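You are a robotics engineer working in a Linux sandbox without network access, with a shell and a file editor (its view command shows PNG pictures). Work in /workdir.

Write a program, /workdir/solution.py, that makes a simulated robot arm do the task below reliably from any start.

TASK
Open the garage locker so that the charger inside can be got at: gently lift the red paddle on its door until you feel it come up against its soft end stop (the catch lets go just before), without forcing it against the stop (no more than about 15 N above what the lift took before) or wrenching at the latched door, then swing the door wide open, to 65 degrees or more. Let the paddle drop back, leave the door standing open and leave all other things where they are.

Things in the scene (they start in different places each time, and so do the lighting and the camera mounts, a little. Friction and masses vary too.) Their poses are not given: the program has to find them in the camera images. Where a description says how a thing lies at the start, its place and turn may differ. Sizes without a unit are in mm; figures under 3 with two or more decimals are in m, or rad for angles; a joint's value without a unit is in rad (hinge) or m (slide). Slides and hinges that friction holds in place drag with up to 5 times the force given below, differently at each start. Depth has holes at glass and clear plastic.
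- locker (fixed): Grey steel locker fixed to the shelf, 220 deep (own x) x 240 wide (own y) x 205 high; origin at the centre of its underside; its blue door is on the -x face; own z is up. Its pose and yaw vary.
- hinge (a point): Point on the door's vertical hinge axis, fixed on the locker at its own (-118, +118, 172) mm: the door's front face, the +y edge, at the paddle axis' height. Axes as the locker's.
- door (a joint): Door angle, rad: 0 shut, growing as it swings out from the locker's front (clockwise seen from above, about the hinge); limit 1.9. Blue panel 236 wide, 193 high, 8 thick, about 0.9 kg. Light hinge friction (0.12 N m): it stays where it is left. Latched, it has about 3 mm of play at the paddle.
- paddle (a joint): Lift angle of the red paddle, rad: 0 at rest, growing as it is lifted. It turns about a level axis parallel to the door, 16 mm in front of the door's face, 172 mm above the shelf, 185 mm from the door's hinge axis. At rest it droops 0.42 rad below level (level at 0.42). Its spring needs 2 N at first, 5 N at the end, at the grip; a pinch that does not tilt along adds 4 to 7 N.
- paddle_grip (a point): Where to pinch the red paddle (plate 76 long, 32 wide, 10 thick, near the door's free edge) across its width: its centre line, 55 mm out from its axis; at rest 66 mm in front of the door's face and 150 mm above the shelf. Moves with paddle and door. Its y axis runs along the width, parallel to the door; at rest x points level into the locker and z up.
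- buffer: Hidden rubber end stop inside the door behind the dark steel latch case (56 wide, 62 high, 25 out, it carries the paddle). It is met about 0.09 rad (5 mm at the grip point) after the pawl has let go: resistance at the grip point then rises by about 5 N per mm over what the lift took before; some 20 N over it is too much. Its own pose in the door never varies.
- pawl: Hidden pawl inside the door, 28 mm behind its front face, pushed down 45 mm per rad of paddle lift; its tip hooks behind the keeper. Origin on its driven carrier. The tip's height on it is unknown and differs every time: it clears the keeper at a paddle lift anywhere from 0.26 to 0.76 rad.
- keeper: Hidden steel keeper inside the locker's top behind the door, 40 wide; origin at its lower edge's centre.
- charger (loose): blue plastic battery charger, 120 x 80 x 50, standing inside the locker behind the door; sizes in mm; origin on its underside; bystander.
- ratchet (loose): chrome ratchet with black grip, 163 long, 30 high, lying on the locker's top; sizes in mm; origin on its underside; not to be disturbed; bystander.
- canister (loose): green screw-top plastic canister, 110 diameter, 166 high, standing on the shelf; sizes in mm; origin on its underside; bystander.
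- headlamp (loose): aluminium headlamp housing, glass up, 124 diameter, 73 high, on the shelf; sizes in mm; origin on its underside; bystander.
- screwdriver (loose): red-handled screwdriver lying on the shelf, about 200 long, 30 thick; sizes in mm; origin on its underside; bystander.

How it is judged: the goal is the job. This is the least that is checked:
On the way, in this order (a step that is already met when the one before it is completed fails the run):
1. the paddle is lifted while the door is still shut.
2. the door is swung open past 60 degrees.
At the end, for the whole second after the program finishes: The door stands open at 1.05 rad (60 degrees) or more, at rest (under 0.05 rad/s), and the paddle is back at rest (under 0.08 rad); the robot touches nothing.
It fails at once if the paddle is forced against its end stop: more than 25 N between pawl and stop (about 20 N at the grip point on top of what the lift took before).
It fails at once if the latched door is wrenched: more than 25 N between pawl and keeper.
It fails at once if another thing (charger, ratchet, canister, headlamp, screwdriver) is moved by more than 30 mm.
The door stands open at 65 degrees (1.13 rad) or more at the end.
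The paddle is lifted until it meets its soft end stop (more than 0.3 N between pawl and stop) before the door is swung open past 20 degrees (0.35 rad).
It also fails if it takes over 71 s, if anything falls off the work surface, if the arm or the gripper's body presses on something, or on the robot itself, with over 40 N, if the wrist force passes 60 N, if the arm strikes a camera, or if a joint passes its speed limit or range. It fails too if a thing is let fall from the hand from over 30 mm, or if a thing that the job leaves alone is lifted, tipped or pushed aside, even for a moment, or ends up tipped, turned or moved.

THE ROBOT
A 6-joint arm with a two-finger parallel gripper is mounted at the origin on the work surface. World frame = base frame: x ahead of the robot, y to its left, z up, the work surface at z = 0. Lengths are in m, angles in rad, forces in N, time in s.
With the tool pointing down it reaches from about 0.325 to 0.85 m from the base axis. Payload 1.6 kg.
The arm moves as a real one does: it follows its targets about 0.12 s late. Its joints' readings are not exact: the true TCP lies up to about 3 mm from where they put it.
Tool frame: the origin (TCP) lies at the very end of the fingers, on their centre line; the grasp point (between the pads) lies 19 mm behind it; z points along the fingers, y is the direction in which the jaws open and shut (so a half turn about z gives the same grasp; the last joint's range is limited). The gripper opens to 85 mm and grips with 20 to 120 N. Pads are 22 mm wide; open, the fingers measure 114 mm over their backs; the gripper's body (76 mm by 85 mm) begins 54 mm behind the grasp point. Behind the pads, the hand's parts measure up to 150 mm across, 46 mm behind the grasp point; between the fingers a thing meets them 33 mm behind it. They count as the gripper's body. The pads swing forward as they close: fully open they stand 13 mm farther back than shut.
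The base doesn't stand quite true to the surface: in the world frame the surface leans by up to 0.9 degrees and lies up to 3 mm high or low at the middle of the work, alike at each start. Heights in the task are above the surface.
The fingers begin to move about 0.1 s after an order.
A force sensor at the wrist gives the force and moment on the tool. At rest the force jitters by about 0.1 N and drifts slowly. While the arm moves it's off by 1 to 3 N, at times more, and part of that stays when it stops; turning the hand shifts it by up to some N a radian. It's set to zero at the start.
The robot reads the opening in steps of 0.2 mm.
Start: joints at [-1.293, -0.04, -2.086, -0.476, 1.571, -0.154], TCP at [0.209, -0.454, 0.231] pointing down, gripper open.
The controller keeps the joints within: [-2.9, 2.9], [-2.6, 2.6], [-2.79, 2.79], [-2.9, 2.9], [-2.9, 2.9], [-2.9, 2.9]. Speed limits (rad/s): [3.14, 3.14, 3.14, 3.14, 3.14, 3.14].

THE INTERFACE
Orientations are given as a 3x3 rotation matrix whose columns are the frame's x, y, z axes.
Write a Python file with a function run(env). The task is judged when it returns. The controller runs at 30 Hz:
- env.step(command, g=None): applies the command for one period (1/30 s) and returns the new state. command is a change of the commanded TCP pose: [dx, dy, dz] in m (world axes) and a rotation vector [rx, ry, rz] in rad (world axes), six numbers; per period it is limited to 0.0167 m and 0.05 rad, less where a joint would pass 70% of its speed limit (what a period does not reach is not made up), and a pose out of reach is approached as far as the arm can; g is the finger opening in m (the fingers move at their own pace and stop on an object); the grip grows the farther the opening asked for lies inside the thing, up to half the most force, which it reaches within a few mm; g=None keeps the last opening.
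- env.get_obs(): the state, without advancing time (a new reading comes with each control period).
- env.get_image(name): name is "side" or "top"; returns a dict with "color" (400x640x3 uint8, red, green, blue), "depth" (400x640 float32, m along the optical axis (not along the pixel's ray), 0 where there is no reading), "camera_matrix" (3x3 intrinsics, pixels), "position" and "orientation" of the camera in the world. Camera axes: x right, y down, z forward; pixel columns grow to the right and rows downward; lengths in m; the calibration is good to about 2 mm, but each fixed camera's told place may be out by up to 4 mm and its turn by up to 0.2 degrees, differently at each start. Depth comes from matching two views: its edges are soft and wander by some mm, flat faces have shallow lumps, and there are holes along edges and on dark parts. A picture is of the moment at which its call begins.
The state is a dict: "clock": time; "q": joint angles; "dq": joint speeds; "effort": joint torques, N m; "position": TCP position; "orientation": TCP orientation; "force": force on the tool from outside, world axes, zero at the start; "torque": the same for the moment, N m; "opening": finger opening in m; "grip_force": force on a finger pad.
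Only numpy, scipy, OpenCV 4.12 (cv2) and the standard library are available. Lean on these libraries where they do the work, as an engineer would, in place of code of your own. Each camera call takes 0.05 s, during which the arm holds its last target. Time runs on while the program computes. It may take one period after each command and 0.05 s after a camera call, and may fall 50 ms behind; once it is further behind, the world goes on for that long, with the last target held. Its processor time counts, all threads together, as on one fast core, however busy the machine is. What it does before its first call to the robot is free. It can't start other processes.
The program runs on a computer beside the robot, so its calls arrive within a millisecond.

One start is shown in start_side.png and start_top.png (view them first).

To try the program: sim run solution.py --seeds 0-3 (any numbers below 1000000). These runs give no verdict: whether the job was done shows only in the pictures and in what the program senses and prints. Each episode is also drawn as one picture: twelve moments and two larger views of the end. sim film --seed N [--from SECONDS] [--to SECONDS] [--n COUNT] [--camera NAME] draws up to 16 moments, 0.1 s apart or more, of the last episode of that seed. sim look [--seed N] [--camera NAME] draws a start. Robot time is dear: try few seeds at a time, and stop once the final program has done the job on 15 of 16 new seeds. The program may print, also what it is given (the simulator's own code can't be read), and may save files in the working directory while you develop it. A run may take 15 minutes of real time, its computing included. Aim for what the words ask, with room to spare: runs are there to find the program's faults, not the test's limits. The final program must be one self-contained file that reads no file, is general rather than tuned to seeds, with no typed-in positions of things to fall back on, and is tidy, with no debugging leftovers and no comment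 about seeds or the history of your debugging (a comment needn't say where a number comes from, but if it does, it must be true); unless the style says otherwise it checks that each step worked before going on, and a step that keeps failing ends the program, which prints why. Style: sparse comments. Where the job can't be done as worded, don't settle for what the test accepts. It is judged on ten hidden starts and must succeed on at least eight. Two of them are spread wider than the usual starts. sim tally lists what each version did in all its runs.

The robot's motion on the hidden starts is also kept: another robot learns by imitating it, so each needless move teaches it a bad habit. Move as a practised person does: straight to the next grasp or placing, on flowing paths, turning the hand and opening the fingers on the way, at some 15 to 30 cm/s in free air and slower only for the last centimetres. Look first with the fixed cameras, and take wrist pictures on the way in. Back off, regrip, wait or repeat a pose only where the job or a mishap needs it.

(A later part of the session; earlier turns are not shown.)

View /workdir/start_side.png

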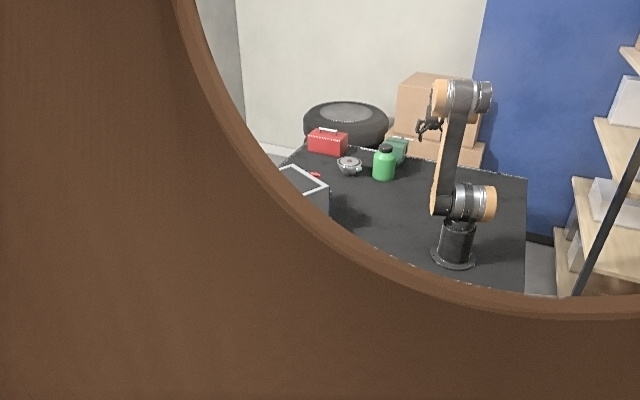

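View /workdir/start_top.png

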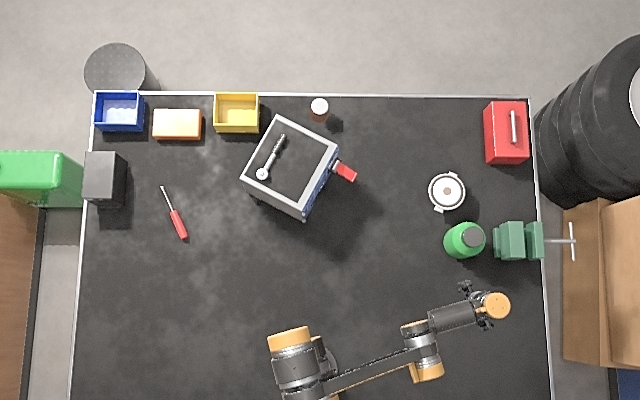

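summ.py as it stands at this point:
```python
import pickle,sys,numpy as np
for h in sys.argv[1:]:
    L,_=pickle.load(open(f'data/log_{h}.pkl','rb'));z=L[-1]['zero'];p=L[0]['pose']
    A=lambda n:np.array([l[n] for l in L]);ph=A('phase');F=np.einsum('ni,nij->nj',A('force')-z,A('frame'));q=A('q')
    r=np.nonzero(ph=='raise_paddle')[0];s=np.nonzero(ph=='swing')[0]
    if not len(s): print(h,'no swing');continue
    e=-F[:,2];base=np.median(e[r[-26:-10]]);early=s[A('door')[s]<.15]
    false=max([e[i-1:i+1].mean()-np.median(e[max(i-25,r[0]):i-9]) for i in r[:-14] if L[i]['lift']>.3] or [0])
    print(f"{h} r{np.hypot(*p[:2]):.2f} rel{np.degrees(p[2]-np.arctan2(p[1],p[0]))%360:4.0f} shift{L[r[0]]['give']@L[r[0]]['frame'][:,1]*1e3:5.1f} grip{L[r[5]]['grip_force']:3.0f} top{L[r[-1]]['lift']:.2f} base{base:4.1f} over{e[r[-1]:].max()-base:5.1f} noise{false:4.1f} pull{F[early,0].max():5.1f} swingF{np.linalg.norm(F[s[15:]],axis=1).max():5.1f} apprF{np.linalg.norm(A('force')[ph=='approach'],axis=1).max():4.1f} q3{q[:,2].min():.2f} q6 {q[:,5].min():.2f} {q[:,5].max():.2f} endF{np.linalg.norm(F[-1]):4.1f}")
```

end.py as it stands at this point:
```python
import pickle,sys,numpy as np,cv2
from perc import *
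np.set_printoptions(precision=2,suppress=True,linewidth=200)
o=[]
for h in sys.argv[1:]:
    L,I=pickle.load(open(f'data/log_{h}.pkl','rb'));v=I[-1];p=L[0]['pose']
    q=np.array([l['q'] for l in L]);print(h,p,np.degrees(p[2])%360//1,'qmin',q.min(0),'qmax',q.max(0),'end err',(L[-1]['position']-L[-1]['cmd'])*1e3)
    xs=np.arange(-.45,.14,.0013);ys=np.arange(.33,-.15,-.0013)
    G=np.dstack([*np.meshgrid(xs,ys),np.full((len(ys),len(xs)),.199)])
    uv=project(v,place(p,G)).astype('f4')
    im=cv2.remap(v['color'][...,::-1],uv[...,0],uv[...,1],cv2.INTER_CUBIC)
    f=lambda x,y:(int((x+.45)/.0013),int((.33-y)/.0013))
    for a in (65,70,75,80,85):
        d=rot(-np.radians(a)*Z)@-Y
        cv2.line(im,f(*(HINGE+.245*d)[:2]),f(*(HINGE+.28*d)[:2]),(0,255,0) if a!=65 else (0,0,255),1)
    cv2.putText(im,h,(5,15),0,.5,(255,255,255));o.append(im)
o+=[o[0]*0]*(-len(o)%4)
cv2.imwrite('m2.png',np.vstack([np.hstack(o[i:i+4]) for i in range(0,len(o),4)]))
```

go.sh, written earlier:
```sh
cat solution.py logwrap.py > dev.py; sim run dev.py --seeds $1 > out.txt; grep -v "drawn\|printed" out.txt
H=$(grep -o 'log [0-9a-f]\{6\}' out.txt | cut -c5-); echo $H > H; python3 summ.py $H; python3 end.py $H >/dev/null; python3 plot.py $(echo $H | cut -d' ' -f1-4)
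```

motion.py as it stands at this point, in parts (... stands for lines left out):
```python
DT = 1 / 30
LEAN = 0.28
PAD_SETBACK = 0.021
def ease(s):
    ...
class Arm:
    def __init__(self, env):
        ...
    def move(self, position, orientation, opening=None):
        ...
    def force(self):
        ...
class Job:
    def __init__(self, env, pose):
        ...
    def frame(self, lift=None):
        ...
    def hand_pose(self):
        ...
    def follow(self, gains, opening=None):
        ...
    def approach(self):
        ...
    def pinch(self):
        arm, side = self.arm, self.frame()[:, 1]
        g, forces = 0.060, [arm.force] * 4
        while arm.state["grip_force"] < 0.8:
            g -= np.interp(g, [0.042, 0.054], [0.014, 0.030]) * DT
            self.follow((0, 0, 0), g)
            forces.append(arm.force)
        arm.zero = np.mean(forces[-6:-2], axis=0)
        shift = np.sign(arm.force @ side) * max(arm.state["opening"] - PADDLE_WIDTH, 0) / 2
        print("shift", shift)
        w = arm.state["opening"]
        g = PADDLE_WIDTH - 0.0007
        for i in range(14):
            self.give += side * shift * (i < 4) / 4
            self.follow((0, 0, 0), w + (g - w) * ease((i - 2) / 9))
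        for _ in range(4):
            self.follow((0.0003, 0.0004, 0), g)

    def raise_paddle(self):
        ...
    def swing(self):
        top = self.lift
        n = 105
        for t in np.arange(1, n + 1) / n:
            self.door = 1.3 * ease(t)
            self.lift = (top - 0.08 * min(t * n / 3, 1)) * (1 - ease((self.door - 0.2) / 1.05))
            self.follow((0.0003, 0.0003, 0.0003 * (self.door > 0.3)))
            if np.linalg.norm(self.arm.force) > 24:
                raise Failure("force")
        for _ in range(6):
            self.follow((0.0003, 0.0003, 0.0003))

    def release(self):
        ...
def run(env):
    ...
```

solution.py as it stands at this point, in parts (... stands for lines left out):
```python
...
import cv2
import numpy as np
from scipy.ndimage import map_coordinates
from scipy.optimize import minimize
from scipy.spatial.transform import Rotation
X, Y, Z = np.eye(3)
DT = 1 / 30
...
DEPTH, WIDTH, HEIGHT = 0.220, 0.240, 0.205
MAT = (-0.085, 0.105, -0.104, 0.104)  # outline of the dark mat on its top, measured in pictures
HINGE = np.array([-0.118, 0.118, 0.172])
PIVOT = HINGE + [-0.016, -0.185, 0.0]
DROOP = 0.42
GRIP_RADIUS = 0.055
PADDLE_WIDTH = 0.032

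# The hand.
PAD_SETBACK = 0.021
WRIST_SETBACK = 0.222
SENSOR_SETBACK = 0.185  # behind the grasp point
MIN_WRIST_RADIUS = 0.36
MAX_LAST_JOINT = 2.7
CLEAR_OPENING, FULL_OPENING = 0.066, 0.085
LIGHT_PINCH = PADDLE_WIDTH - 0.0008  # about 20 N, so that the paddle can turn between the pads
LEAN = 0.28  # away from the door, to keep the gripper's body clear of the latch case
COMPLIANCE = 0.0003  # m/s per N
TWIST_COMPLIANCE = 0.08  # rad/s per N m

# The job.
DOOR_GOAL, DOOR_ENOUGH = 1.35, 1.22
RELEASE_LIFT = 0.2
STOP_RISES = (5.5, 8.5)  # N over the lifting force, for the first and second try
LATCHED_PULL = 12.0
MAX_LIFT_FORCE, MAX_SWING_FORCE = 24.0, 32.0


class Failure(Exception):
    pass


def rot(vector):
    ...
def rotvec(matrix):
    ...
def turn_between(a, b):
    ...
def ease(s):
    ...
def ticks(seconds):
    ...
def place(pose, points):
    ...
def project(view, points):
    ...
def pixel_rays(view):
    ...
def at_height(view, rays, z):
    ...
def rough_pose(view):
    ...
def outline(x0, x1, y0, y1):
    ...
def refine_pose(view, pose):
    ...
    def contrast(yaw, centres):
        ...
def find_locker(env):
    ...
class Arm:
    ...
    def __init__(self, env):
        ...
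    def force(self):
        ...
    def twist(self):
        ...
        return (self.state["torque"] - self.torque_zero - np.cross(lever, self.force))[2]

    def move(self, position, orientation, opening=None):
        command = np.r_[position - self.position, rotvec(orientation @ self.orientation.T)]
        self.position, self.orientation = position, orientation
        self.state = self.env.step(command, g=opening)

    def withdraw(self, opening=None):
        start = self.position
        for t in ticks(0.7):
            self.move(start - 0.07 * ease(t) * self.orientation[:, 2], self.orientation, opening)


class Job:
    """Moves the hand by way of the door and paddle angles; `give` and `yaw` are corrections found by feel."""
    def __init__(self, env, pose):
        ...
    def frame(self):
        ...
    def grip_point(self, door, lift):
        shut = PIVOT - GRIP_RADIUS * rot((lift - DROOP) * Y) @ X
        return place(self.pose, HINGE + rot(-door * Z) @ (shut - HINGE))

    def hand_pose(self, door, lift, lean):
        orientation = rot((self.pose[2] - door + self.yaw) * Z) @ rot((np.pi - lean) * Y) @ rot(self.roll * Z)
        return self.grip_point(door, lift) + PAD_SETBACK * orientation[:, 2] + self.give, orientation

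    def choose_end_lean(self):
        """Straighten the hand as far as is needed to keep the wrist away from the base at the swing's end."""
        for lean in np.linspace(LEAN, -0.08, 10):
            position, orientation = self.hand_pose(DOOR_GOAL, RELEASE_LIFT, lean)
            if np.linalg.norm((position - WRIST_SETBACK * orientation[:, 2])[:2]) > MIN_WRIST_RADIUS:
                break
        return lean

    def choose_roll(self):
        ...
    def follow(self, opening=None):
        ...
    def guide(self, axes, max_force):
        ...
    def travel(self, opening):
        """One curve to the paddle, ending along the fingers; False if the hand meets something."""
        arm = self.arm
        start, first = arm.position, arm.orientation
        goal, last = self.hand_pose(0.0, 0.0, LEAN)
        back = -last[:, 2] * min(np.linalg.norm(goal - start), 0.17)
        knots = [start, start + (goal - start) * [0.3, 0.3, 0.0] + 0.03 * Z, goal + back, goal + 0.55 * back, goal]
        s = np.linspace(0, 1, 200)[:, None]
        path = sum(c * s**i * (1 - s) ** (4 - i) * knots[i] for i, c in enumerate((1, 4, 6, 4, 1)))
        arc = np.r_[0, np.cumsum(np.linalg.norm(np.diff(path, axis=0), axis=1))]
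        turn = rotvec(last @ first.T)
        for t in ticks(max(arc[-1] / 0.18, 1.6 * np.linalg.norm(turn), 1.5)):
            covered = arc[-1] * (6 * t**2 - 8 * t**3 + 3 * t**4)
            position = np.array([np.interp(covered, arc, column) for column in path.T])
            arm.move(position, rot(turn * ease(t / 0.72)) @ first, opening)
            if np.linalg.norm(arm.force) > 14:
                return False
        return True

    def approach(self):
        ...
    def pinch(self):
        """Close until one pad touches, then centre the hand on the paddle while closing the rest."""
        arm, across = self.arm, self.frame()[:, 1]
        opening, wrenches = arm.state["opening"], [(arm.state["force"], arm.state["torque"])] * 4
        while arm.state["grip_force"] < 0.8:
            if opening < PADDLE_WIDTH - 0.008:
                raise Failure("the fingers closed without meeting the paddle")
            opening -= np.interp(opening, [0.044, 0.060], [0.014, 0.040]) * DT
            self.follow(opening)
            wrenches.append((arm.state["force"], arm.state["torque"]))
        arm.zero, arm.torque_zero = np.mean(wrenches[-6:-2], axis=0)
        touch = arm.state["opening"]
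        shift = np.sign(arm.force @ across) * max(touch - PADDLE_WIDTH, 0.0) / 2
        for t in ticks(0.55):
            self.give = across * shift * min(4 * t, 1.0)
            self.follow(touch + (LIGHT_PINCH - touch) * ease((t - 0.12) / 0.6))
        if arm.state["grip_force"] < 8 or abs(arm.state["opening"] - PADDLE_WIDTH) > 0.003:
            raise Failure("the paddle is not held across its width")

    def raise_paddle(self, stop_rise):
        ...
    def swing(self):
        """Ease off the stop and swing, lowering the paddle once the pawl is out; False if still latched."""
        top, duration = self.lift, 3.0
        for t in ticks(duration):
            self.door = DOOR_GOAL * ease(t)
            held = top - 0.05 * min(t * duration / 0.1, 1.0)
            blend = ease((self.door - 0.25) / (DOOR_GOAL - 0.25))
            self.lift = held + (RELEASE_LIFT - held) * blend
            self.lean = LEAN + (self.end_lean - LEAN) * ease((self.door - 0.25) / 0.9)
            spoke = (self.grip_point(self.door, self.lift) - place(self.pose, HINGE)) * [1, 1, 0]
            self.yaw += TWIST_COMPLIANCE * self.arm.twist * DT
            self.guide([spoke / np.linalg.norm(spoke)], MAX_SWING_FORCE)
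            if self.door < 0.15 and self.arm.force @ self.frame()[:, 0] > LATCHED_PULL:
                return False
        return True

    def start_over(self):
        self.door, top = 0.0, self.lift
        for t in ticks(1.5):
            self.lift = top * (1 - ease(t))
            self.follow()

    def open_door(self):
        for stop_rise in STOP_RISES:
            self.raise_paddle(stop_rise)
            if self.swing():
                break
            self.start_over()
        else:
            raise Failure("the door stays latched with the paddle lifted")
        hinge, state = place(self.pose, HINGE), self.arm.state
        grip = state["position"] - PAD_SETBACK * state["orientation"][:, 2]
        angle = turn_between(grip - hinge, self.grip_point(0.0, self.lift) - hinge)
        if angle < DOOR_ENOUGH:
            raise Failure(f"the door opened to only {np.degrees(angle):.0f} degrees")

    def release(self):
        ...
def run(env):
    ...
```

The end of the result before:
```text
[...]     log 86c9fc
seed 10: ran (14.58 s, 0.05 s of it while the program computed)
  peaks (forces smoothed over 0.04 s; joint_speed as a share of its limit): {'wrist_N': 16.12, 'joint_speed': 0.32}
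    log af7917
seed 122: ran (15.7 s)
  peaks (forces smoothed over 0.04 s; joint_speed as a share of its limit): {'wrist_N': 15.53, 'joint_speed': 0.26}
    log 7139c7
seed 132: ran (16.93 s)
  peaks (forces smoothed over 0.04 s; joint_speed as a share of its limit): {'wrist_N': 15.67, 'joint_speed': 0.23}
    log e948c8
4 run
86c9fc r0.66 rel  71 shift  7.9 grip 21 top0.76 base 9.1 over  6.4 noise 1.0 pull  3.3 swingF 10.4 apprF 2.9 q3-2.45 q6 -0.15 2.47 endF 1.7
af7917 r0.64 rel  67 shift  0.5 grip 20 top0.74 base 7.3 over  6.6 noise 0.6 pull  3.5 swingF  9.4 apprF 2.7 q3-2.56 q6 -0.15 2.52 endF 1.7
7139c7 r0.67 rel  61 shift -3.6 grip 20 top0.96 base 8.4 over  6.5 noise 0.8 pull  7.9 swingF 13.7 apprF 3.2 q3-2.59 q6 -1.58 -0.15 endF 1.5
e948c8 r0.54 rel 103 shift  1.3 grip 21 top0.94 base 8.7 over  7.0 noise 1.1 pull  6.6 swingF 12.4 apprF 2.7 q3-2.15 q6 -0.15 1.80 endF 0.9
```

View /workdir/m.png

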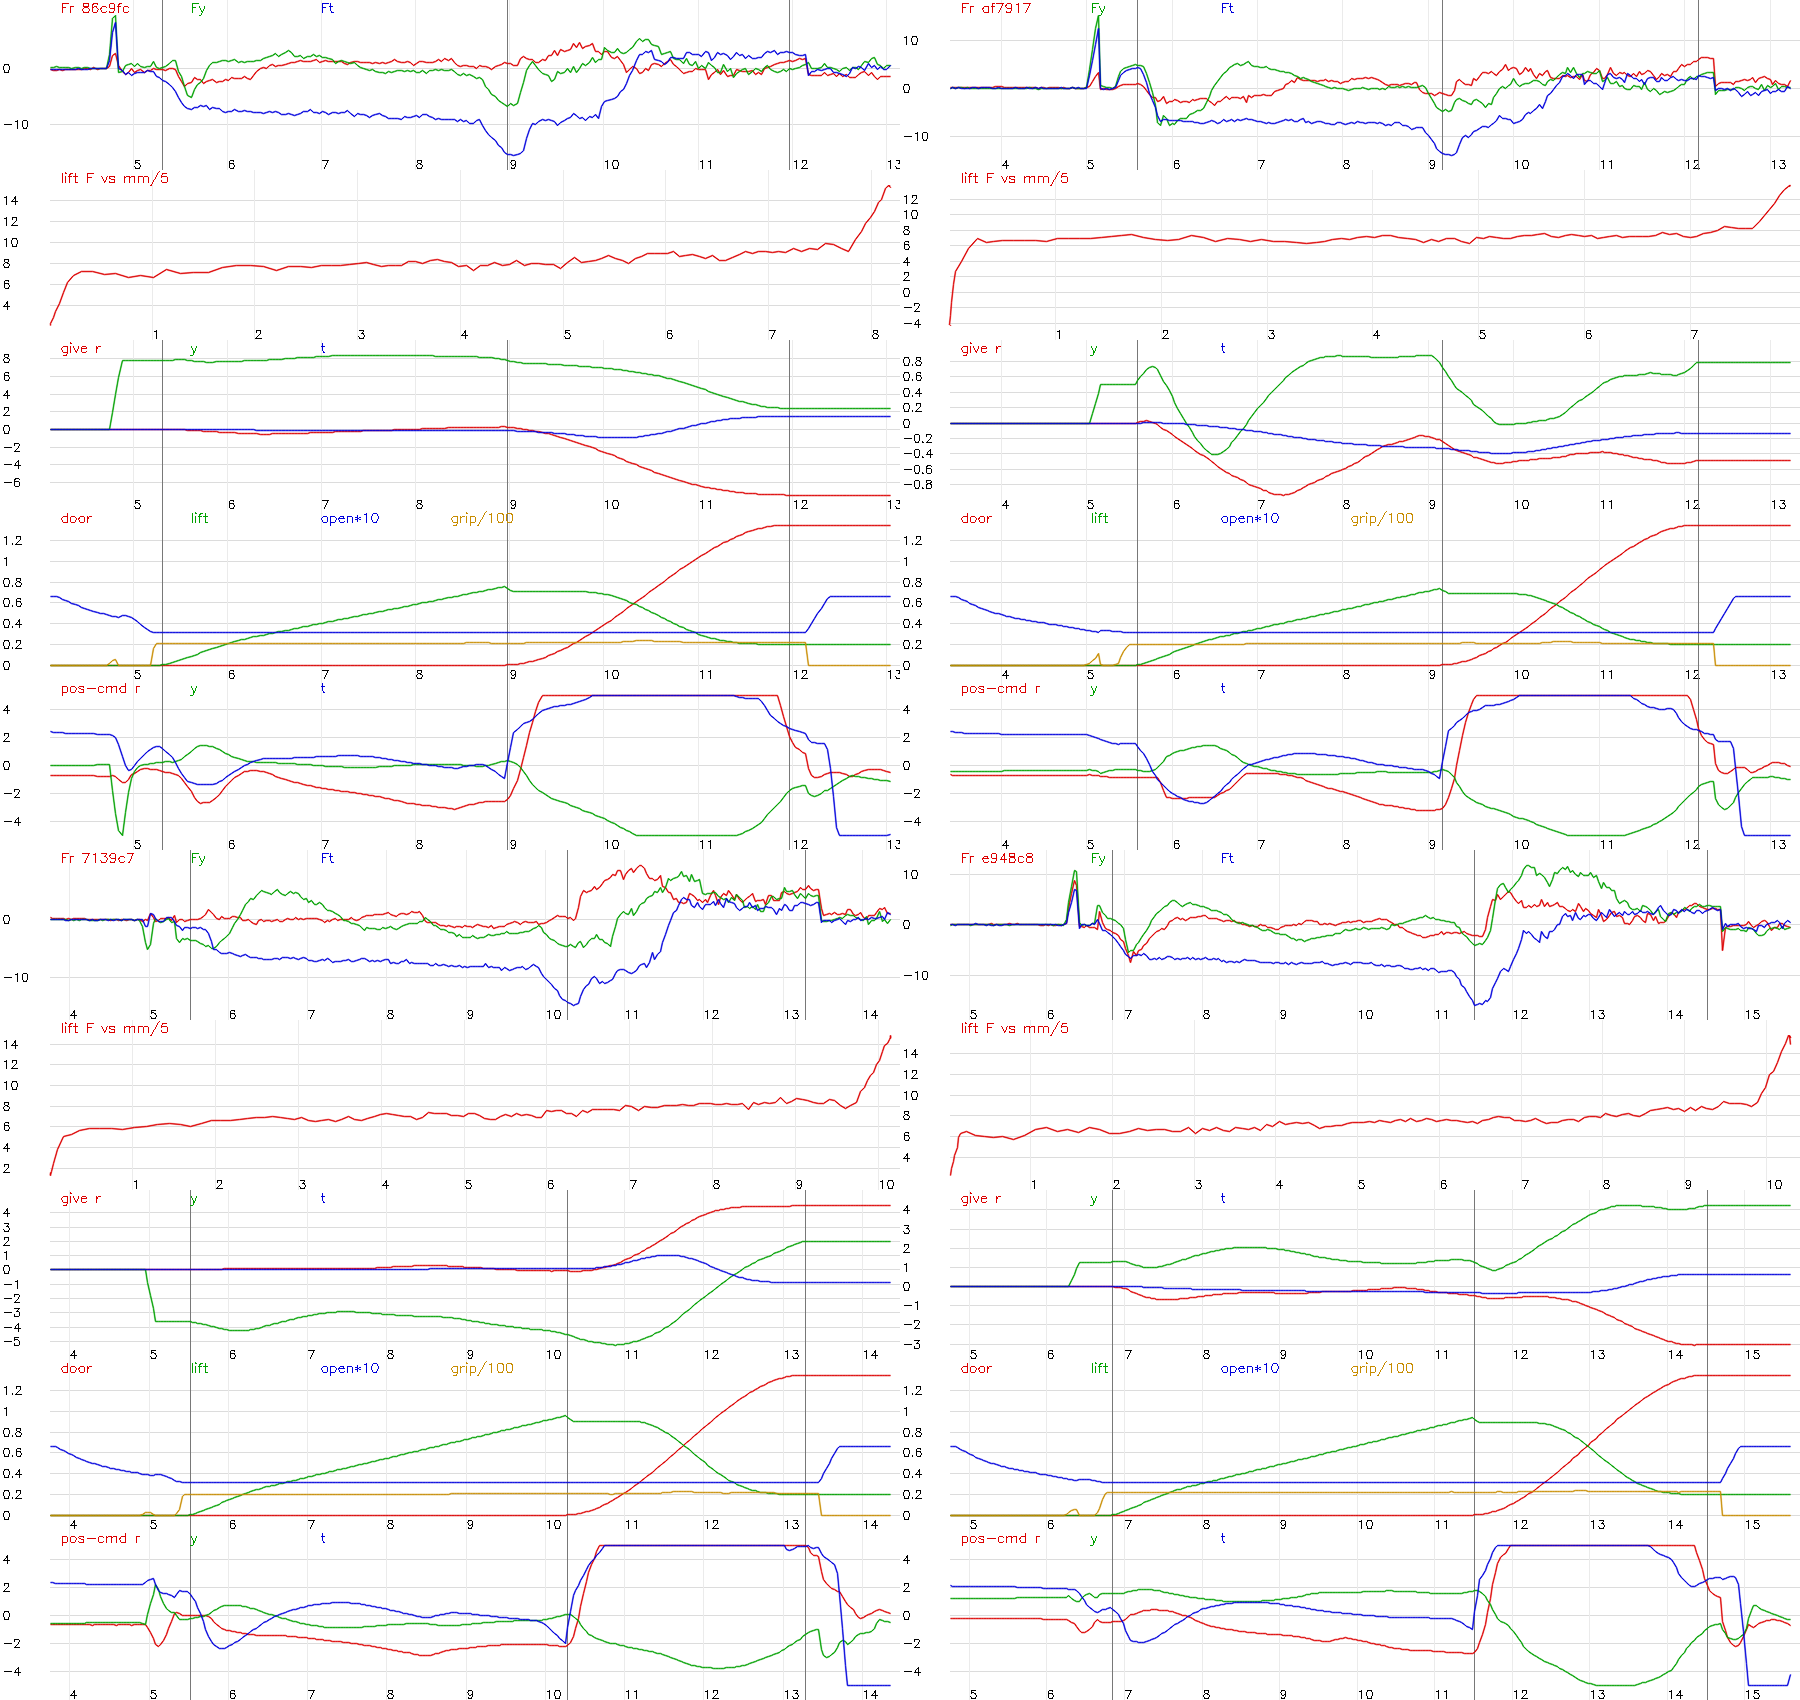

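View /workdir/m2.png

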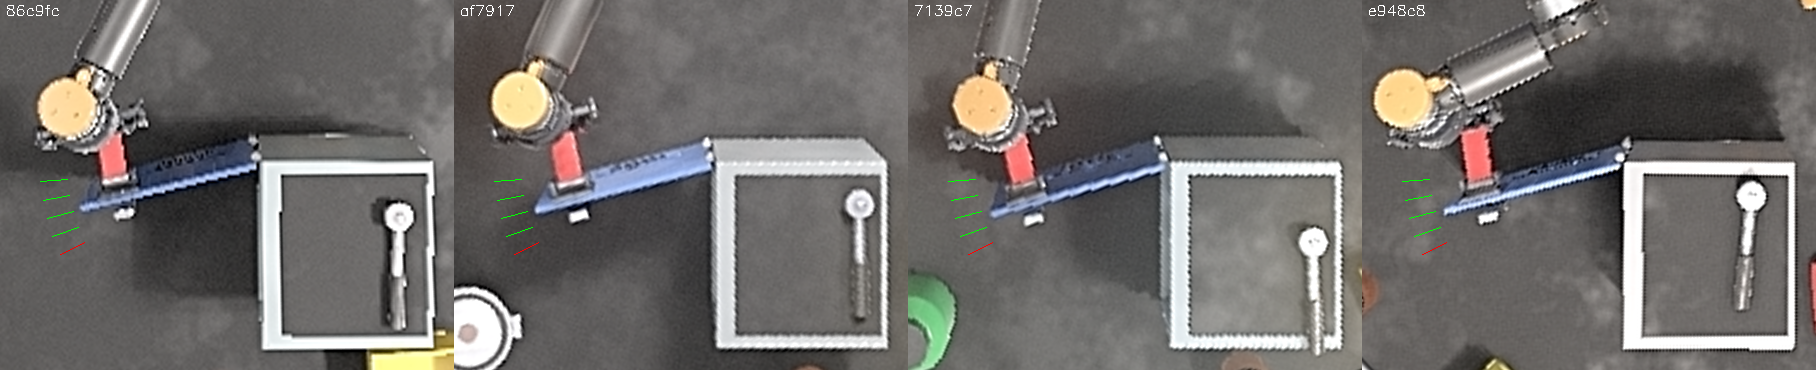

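```bash
cd /workdir; python3 - <<'E'
s=open('solution.py').read()
def R(a,b):
    global s
    assert s.count(a)==1,a
    s=s.replace(a,b)
R("MAX_LAST_JOINT = 2.7\n","MAX_LAST_JOINT = 2.75\n")
R('''    def choose_end_lean''','''    def door_reached(self):
        """The door's angle as shown by where the hand is."""
        hinge, state = place(self.pose, HINGE), self.arm.state
        grip = state["position"] - PAD_SETBACK * state["orientation"][:, 2] - self.give
        return turn_between(grip - hinge, self.grip_point(0.0, self.lift) - hinge)

    def choose_end_lean''')
R("if self.door < 0.15 and","if self.door_reached() < 0.05 and")
R('''        hinge, state = place(self.pose, HINGE), self.arm.state
        grip = state["position"] - PAD_SETBACK * state["orientation"][:, 2]
        angle = turn_between(grip - hinge, self.grip_point(0.0, self.lift) - hinge)
        if angle < DOOR_ENOUGH:
            raise Failure(f"the door opened to only {np.degrees(angle):.0f} degrees")''','''        if self.door_reached() < DOOR_ENOUGH:
            raise Failure(f"the door opened to only {np.degrees(self.door_reached()):.0f} degrees")''')
R('''        self.door, top = 0.0, self.lift
        for t in ticks(1.5):
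''','''        top = self.lift
        for t in ticks(1.5):
            self.door = max(self.door - 0.05, 0.0)
''')
open('solution.py','w').write(s)
E
mk(){ (cat solution.py; echo "$2"; cat logwrap.py) > inj.py; sim run inj.py --seeds $1 > out.txt; grep -v "drawn\|printed" out.txt; HH="$HH $(grep -o 'log [0-9a-f]\{6\}' out.txt | cut -c5-)"; }
mk 4 "
_f=find_locker
def find_locker(env):
    p=_f(env); p[:2]+=0.009*np.array([np.cos(p[2]),np.sin(p[2])]); return p
MIN_WRIST_RADIUS=1"
mk 5 "
_f=find_locker
def find_locker(env):
    p=_f(env); p[:2]-=0.009*np.array([np.cos(p[2]),np.sin(p[2])]); p[2]+=0.02; return p"
mk 0 "
_r=Job.raise_paddle
Job.raise_paddle=lambda self,s:_r(self,-9 if s<6 else s)"
mk 6 "
_f=find_locker
def find_locker(env):
    p=_f(env); p[:2]-=0.020*np.array([-np.sin(p[2]),np.cos(p[2])]); return p"
python3 summ.py $HH; python3 end.py $HH >/dev/null; python3 plot.py $HH
```

View /workdir/m.png

View /workdir/m2.png

```text
seed 4: ran (14.1 s)
  peaks (forces smoothed over 0.04 s; joint_speed as a share of its limit): {'wrist_N': 17.32, 'joint_speed': 0.26}
    log 93b024
1 run
seed 5: ran (13.2 s)
  peaks (forces smoothed over 0.04 s; joint_speed as a share of its limit): {'wrist_N': 16.73, 'joint_speed': 0.3}
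    log 7937f0
1 run
seed 0: ran (18.55 s, 0.05 s of it while the program computed)
  peaks (forces smoothed over 0.04 s; joint_speed as a share of its limit): {'wrist_N': 19.9, 'joint_speed': 0.27}
    log 7dc8f4
1 run
seed 6: ran (17.03 s)
  peaks (forces smoothed over 0.04 s; joint_speed as a share of its limit): {'wrist_N': 44.87, 'joint_speed': 0.26}
    log b960fe
1 run
93b024 r0.58 rel  81 shift -3.8 grip 21 top0.70 base 9.3 over  7.4 noise 0.9 pull  4.8 swingF 15.7 apprF 3.5 q3-2.21 q6 -0.15 2.30 endF 2.4
7937f0 r0.61 rel  64 shift  4.2 grip 21 top0.53 base 7.5 over  7.2 noise 0.3 pull  5.1 swingF 17.7 apprF 3.2 q3-2.66 q6 -0.15 2.52 endF 1.4
numpy/_core/fromnumeric.py:3860: RuntimeWarning: Mean of empty slice.
  return _methods._mean(a, axis=axis, dtype=dtype,
numpy/_core/_methods.py:144: RuntimeWarning: invalid value encountered in scalar divide
  ret = ret.dtype.type(ret / rcount)
Traceback (most recent call last):
  File "/workdir/summ.py", line 9, in <module>
    print(f"{h} r{np.hypot(*p[:2]):.2f} rel{np.degrees(p[2]-np.arctan2(p[1],p[0]))%360:4.0f} shift{L[r[0]]['give']@L[r[0]]['frame'][:,1]*1e3:5.1f} grip{L[r[5]]['grip_force']:3.0f} top{L[r[-1]]['lift']:.2f} base{base:4.1f} over{e[r[-1]:].max()-base:5.1f} noise{false:4.1f} pull{F[early,0].max():5.1f} swingF{np.linalg.norm(F[s[15:]],axis=1).max():5.1f} apprF{np.linalg.norm(A('force')[ph=='approach'],axis=1).max():4.1f} q3{q[:,2].min():.2f} q6 {q[:,5].min():.2f} {q[:,5].max():.2f} endF{np.linalg.norm(F[-1]):4.1f}")
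                                                                                                     ~^^^
IndexError: index 0 is out of bounds for axis 0 with size 0
Traceback (most recent call last):
  File "/workdir/plot.py", line 26, in <module>
    r=np.array([l['phase']=='raise_paddle' for l in L]);r[np.nonzero(r)[0][-1]:][:6]=True
                                                          ~~~~~~~~~~~~~~~~^^^^
IndexError: index -1 is out of bounds for axis 0 with size 0
```

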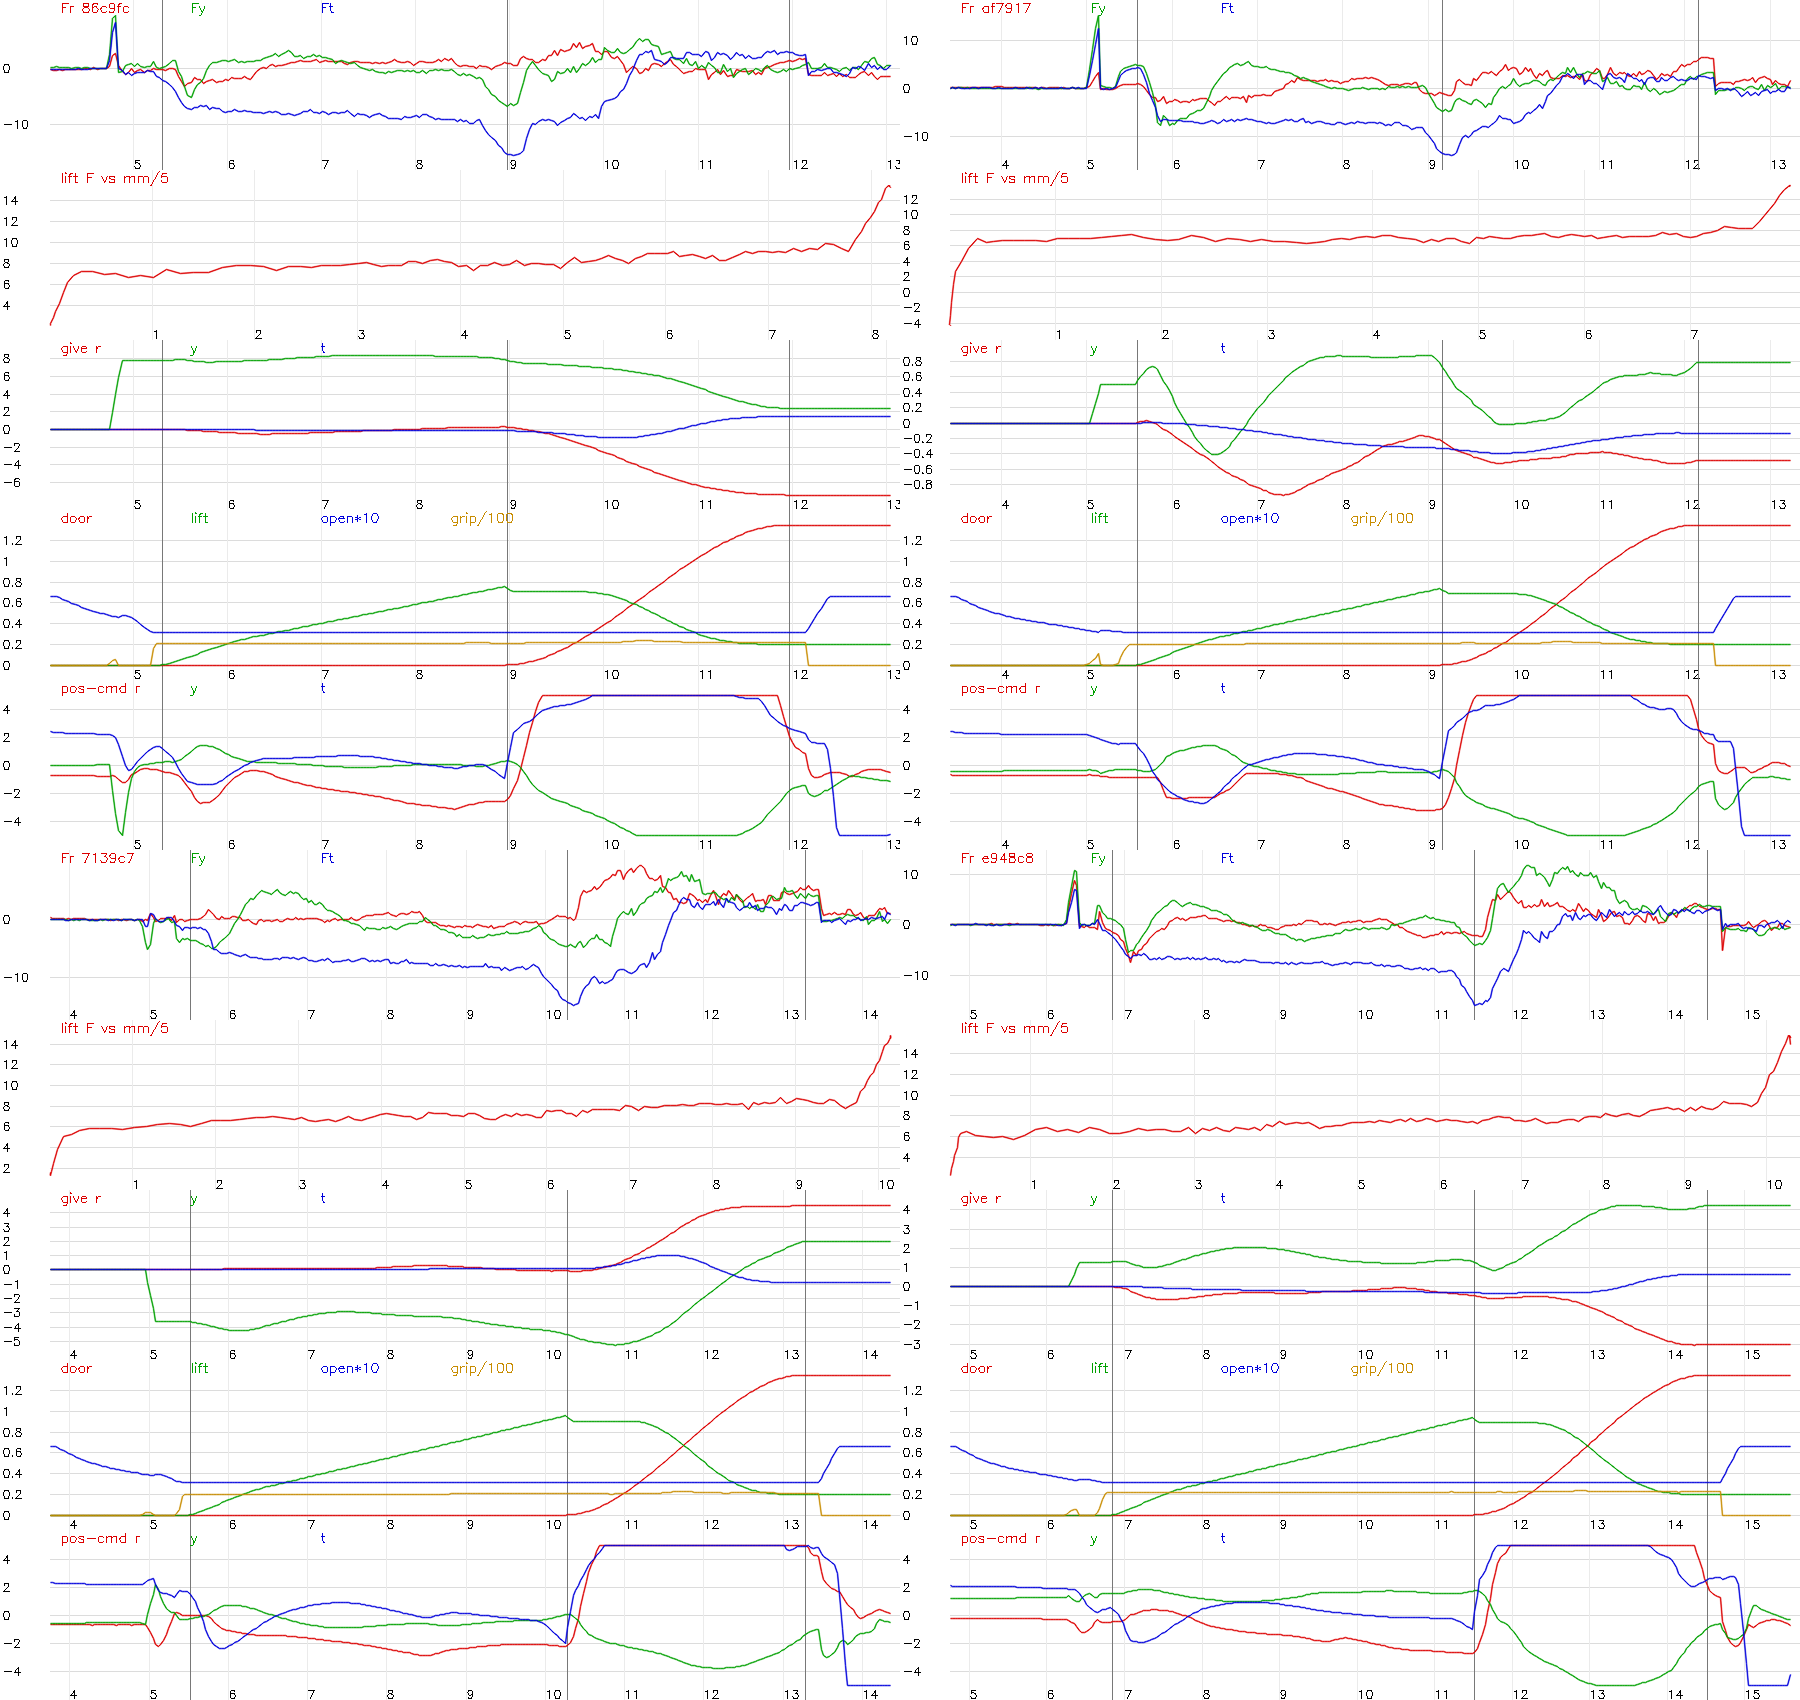

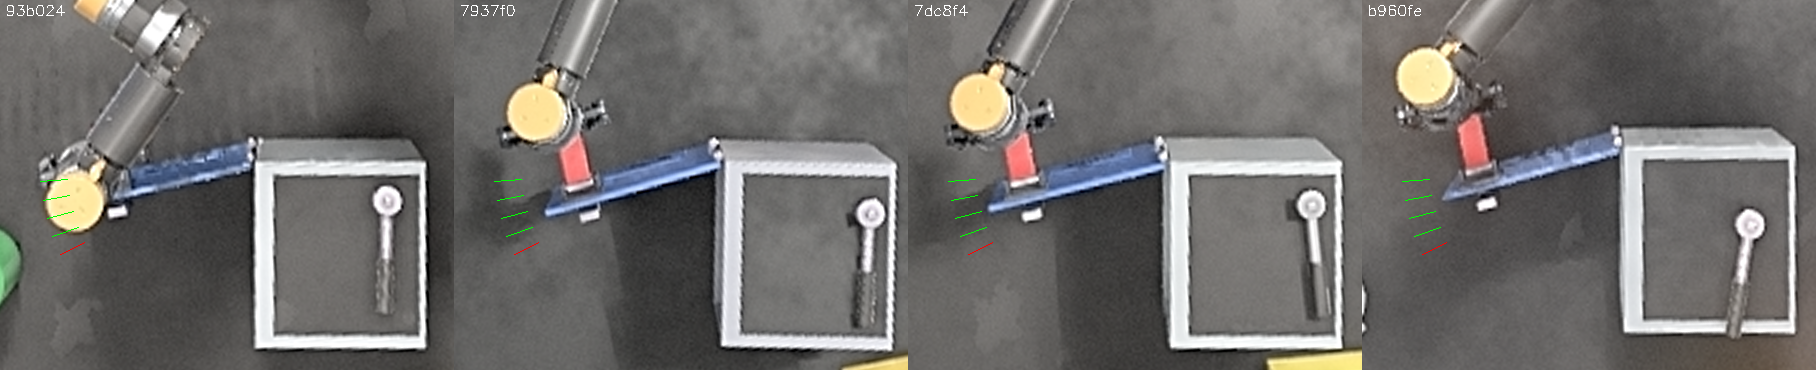

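```bash
cd /workdir; python3 - <<'E'
import pickle,numpy as np
np.set_printoptions(precision=1,suppress=True,linewidth=200)
for h,th in (('b960fe',16),('7dc8f4',14)):
  L,_=pickle.load(open(f'data/log_{h}.pkl','rb'));print(h)
  for l in L:
    F=(l['force']-l['zero'])@l['frame']
    if np.linalg.norm(F)>th: print(f"{l['clock']:.2f} {l['phase']} d{l['door']:.3f} l{l['lift']:.2f} o{l['opening']:.4f}",F)
E
```

```text
b960fe
3.22 approach d0.000 l0.00 o0.0660 [ 7.7 10.7 19.8]
3.25 approach d0.000 l0.00 o0.0660 [11.5 20.9 27.8]
3.28 approach d0.000 l0.00 o0.0660 [13.1 26.4 34.6]
3.32 approach d0.000 l0.00 o0.0660 [14.1 28.1 34.8]
3.35 approach d0.000 l0.00 o0.0660 [13.6 27.8 34.1]
3.38 approach d0.000 l0.00 o0.0660 [11.1 22.2 28.4]
3.42 approach d0.000 l0.00 o0.0660 [ 7.4 12.1 17.8]
5.88 pinch d0.000 l0.00 o0.0706 [ 6.2 15.6 13.1]
5.92 pinch d0.000 l0.00 o0.0694 [10.9 27.9 22.6]
5.95 pinch d0.000 l0.00 o0.0682 [11.3 23.4 23.9]
11.58 raise_paddle d0.000 l1.03 o0.0316 [ -0.   -4.8 -16. ]
11.62 swing d0.000 l1.01 o0.0316 [ -0.   -4.7 -16.4]
11.65 swing d0.002 l0.99 o0.0316 [ -0.1  -4.4 -16.5]
11.68 swing d0.004 l0.98 o0.0316 [ -0.3  -4.6 -16.4]
11.72 swing d0.008 l0.98 o0.0316 [  0.1  -4.8 -16.2]
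11.75 swing d0.012 l0.98 o0.0316 [  2.8  -4.4 -15.5]
7dc8f4
5.03 pinch d0.000 l0.00 o0.0416 [ 3.6 10.6 12. ]
7.10 swing d0.076 l0.25 o0.0316 [14.7 -6.1 -9.4]
7.13 start_over d0.026 l0.25 o0.0316 [ 16.8 -10.2 -10.1]
7.17 start_over d0.000 l0.25 o0.0316 [12.  -9.7 -9.6]
7.67 start_over d0.000 l0.17 o0.0316 [ 2.4 14.7  2.8]
7.70 start_over d0.000 l0.16 o0.0316 [ 2.4 16.3  3. ]
7.73 start_over d0.000 l0.15 o0.0316 [ 2.9 17.6  3.1]
7.77 start_over d0.000 l0.15 o0.0316 [ 2.7 17.7  3.3]
7.80 start_over d0.000 l0.14 o0.0316 [ 3.  17.6  3.2]
7.83 start_over d0.000 l0.13 o0.0316 [ 2.7 17.8  3.4]
7.87 start_over d0.000 l0.12 o0.0316 [ 2.7 17.6  3.7]
7.90 start_over d0.000 l0.11 o0.0316 [ 3.1 17.8  3.6]
7.93 start_over d0.000 l0.10 o0.0316 [ 3.1 17.8  3.3]
7.97 start_over d0.000 l0.10 o0.0316 [ 2.6 18.1  3.7]
8.00 start_over d0.000 l0.09 o0.0316 [ 2.7 18.3  3.5]
8.03 start_over d0.000 l0.08 o0.0316 [ 2.5 18.1  3.5]
8.07 start_over d0.000 l0.07 o0.0316 [ 3.1 18.2  3.6]
8.10 start_over d0.000 l0.07 o0.0316 [ 3.2 17.9  3.6]
8.13 start_over d0.000 l0.06 o0.0316 [ 2.7 18.2  3.4]
8.17 start_over d0.000 l0.05 o0.0316 [ 2.9 18.4  3.7]
8.20 start_over d0.000 l0.04 o0.0316 [ 2.9 18.4  3.8]
8.23 start_over d0.000 l0.04 o0.0316 [ 2.9 18.4  4.2]
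8.27 start_over d0.000 l0.03 o0.0316 [ 2.9 18.4  3.9]
8.30 start_over d0.000 l0.03 o0.0316 [ 2.8 18.2  4. ]
8.33 start_over d0.000 l0.02 o0.0316 [ 2.5 18.3  4.4]
8.37 start_over d0.000 l0.02 o0.0316 [ 2.3 18.5  3.9]
8.40 start_over d0.000 l0.01 o0.0316 [ 2.7 18.6  4.3]
8.43 start_over d0.000 l0.01 o0.0316 [ 2.4 18.7  4. ]
8.47 start_over d0.000 l0.01 o0.0316 [ 2.5 18.6  4. ]
8.50 start_over d0.000 l0.00 o0.0316 [ 2.7 18.3  4. ]
8.53 start_over d0.000 l0.00 o0.0316 [ 2.7 18.4  3.9]
8.57 start_over d0.000 l0.00 o0.0316 [ 2.6 18.3  3.9]
8.60 start_over d0.000 l0.00 o0.0316 [ 2.4 18.2  3.8]
8.63 <lambda> d0.000 l0.00 o0.0316 [ 2.2 18.5  4. ]
8.67 <lambda> d0.000 l0.01 o0.0316 [ 2.2 17.7  3.6]
8.70 <lambda> d0.000 l0.01 o0.0316 [ 2.4 17.1  3.9]
8.73 <lambda> d0.000 l0.02 o0.0316 [ 2.6 16.   4.1]
8.77 <lambda> d0.000 l0.03 o0.0316 [ 2.4 15.1  4.1]
8.80 <lambda> d0.000 l0.04 o0.0316 [ 2.3 14.2  4. ]
12.77 <lambda> d0.000 l0.85 o0.0316 [  1.5  -5.3 -13.2]
12.80 <lambda> d0.000 l0.85 o0.0316 [  1.8  -5.8 -13.7]
12.83 <lambda> d0.000 l0.86 o0.0316 [  1.7  -6.1 -14.1]
12.87 <lambda> d0.000 l0.86 o0.0316 [  1.5  -6.3 -14.8]
12.90 <lambda> d0.000 l0.87 o0.0316 [  1.6  -6.5 -15.4]
12.93 <lambda> d0.000 l0.88 o0.0316 [  1.4  -6.7 -16.3]
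12.97 <lambda> d0.000 l0.88 o0.0316 [  1.2  -6.9 -16.5]
13.00 <lambda> d0.000 l0.89 o0.0316 [  1.4  -6.9 -17. ]
13.03 <lambda> d0.000 l0.89 o0.0316 [  1.4  -6.9 -17.3]
13.07 <lambda> d0.000 l0.90 o0.0316 [  1.8  -7.2 -18. ]
13.10 <lambda> d0.000 l0.91 o0.0316 [  1.9  -7.  -18.6]
13.13 swing d0.000 l0.89 o0.0316 [  1.1  -6.6 -18.6]
13.17 swing d0.002 l0.87 o0.0316 [  1.1  -6.2 -18.8]
13.20 swing d0.004 l0.86 o0.0316 [  0.7  -6.3 -18.8]
13.23 swing d0.008 l0.86 o0.0316 [  0.8  -6.4 -18.9]
13.27 swing d0.012 l0.86 o0.0316 [  3.2  -4.7 -18.9]
13.30 swing d0.017 l0.86 o0.0316 [  5.2  -4.1 -18.3]
13.33 swing d0.023 l0.86 o0.0316 [  5.6  -3.  -15.9]
13.37 swing d0.030 l0.86 o0.0316 [  6.  -3. -14.]
13.40 swing d0.038 l0.86 o0.0316 [  4.8  -2.5 -13.6]
13.43 swing d0.046 l0.86 o0.0316 [  4.7  -3.1 -13.9]
13.47 swing d0.056 l0.86 o0.0316 [  4.5  -3.7 -14.4]
13.50 swing d0.066 l0.86 o0.0316 [  5.4  -3.3 -14.5]
13.53 swing d0.076 l0.86 o0.0316 [  6.5  -2.3 -14.3]
13.57 swing d0.088 l0.86 o0.0316 [  6.5  -2.1 -14.1]
13.60 swing d0.100 l0.86 o0.0316 [  7.6  -2.4 -14.5]
13.63 swing d0.113 l0.86 o0.0316 [  8.1  -1.9 -14.7]
13.67 swing d0.126 l0.86 o0.0316 [  8.9  -2.5 -13.8]
13.70 swing d0.140 l0.86 o0.0316 [  9.1  -1.7 -14.1]
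13.73 swing d0.155 l0.86 o0.0316 [  9.4  -0.5 -13.4]
13.77 swing d0.170 l0.86 o0.0316 [  9.3  -0.3 -12.9]
13.80 swing d0.186 l0.86 o0.0316 [  9.   -0.2 -13.4]
13.83 swing d0.203 l0.86 o0.0316 [  9.8   0.3 -14.1]
13.87 swing d0.219 l0.86 o0.0316 [ 10.6   0.4 -13.8]
13.90 swing d0.237 l0.86 o0.0316 [ 10.    0.2 -14.1]
13.93 swing d0.255 l0.86 o0.0316 [ 10.    0.1 -14.3]
13.97 swing d0.273 l0.86 o0.0316 [  9.9   0.3 -13. ]
14.00 swing d0.292 l0.85 o0.0316 [ 10.6  -0.2 -13. ]
14.03 swing d0.311 l0.85 o0.0316 [ 10.2   0.2 -13.8]
14.07 swing d0.330 l0.85 o0.0316 [ 10.5  -0.4 -12.9]
14.10 swing d0.350 l0.84 o0.0316 [  9.4   0.4 -12.4]
14.13 swing d0.370 l0.84 o0.0316 [  9.3   0.6 -13.5]
14.17 swing d0.391 l0.83 o0.0316 [  8.9   1.  -11.7]
14.20 swing d0.411 l0.82 o0.0316 [  8.5   1.5 -11.9]
14.23 swing d0.432 l0.81 o0.0316 [  7.7   2.3 -11.5]
```

```bash
cd /workdir; python3 - <<'E'
s=open('solution.py').read()
def R(a,b):
    global s
    assert s.count(a)==1,a
    s=s.replace(a,b)
R("[0.014, 0.040]","[0.014, 0.030]")
R("np.linalg.norm(arm.force) > 14:","np.linalg.norm(arm.force) > BUMP_FORCE:")
R("LATCHED_PULL = 12.0\n","BUMP_FORCE, LATCHED_PULL = 11.0, 12.0\n")
R("""    def withdraw(self, opening=None):
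        start = self.position
""","""    def withdraw(self):
        start = self.state["position"]
""")
R("self.orientation[:, 2], self.orientation, opening)","self.orientation[:, 2], self.orientation)")
R("""            self.lift = top * (1 - ease(t))
            self.follow()""","""            self.lift = top * (1 - ease(t))
            self.guide(self.frame().T[:2], MAX_SWING_FORCE)""")
open('solution.py','w').write(s)
E
bash go.sh 2001-2008; cp m2.png e1.png
```

View /workdir/m2.png

```text
seed 2001: ran (14.09 s, 0.06 s of it while the program computed)
  peaks (forces smoothed over 0.04 s; joint_speed as a share of its limit): {'wrist_N': 16.09, 'joint_speed': 0.29}
    log 79af78
seed 2002: ran (15.62 s, 0.06 s of it while the program computed)
  peaks (forces smoothed over 0.04 s; joint_speed as a share of its limit): {'wrist_N': 17.06, 'joint_speed': 0.26}
    log 3ef7fa
seed 2003: ran (17.43 s, 0.07 s of it while the program computed)
  peaks (forces smoothed over 0.04 s; joint_speed as a share of its limit): {'wrist_N': 17.58, 'joint_speed': 0.23}
    log 403f54
seed 2004: ran (14.87 s, 0.07 s of it while the program computed)
  peaks (forces smoothed over 0.04 s; joint_speed as a share of its limit): {'wrist_N': 16.13, 'joint_speed': 0.25}
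    log 62ed08
seed 2005: ran (14.07 s)
  peaks (forces smoothed over 0.04 s; joint_speed as a share of its limit): {'wrist_N': 15.13, 'joint_speed': 0.22}
    log 5d0ea3
seed 2006: ran (14.57 s)
  peaks (forces smoothed over 0.04 s; joint_speed as a share of its limit): {'wrist_N': 15.06, 'joint_speed': 0.24}
    log edc4c2
seed 2007: ran (14.1 s)
  peaks (forces smoothed over 0.04 s; joint_speed as a share of its limit): {'wrist_N': 13.93, 'joint_speed': 0.28}
    log 61f4fd
seed 2008: ran (14.23 s, 0.07 s of it while the program computed)
  peaks (forces smoothed over 0.04 s; joint_speed as a share of its limit): {'wrist_N': 13.95, 'joint_speed': 0.24}
    log 5754fd
8 run
79af78 r0.62 rel  74 shift  2.4 grip 21 top0.65 base 7.2 over  7.5 noise 1.0 pull  5.1 swingF 10.1 apprF 4.0 q3-2.49 q6 -0.15 2.37 endF 2.4
3ef7fa r0.64 rel  68 shift  1.5 grip 22 top0.76 base 9.3 over  7.0 noise 0.9 pull  4.9 swingF 12.7 apprF 2.4 q3-2.55 q6 -0.15 2.51 endF 0.6
403f54 r0.55 rel 100 shift -0.0 grip 22 top0.94 base10.4 over  7.1 noise 1.0 pull  7.7 swingF 13.0 apprF 3.3 q3-2.14 q6 -0.15 1.88 endF 1.0
62ed08 r0.59 rel  88 shift  0.6 grip 20 top0.73 base 8.0 over  6.6 noise 0.7 pull  5.3 swingF  9.8 apprF 2.2 q3-2.26 q6 -0.15 2.08 endF 1.6
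5d0ea3 r0.62 rel  87 shift  0.0 grip 21 top0.46 base 7.4 over  7.8 noise 0.4 pull  4.7 swingF 14.0 apprF 2.7 q3-2.22 q6 -0.15 2.15 endF 1.2
edc4c2 r0.56 rel  85 shift  7.8 grip 20 top0.83 base 7.8 over  6.8 noise 1.0 pull  3.7 swingF 11.5 apprF 2.4 q3-2.43 q6 -0.15 2.06 endF 1.5
61f4fd r0.66 rel  69 shift  2.6 grip 21 top0.58 base 7.1 over  6.7 noise 0.7 pull  2.4 swingF  9.0 apprF 3.8 q3-2.49 q6 -0.15 2.52 endF 1.5
5754fd r0.66 rel  53 shift  1.9 grip 20 top0.63 base 6.6 over  7.3 noise 0.6 pull  3.1 swingF 11.7 apprF 4.3 q3-2.64 q6 -1.45 -0.15 endF 1.1
```

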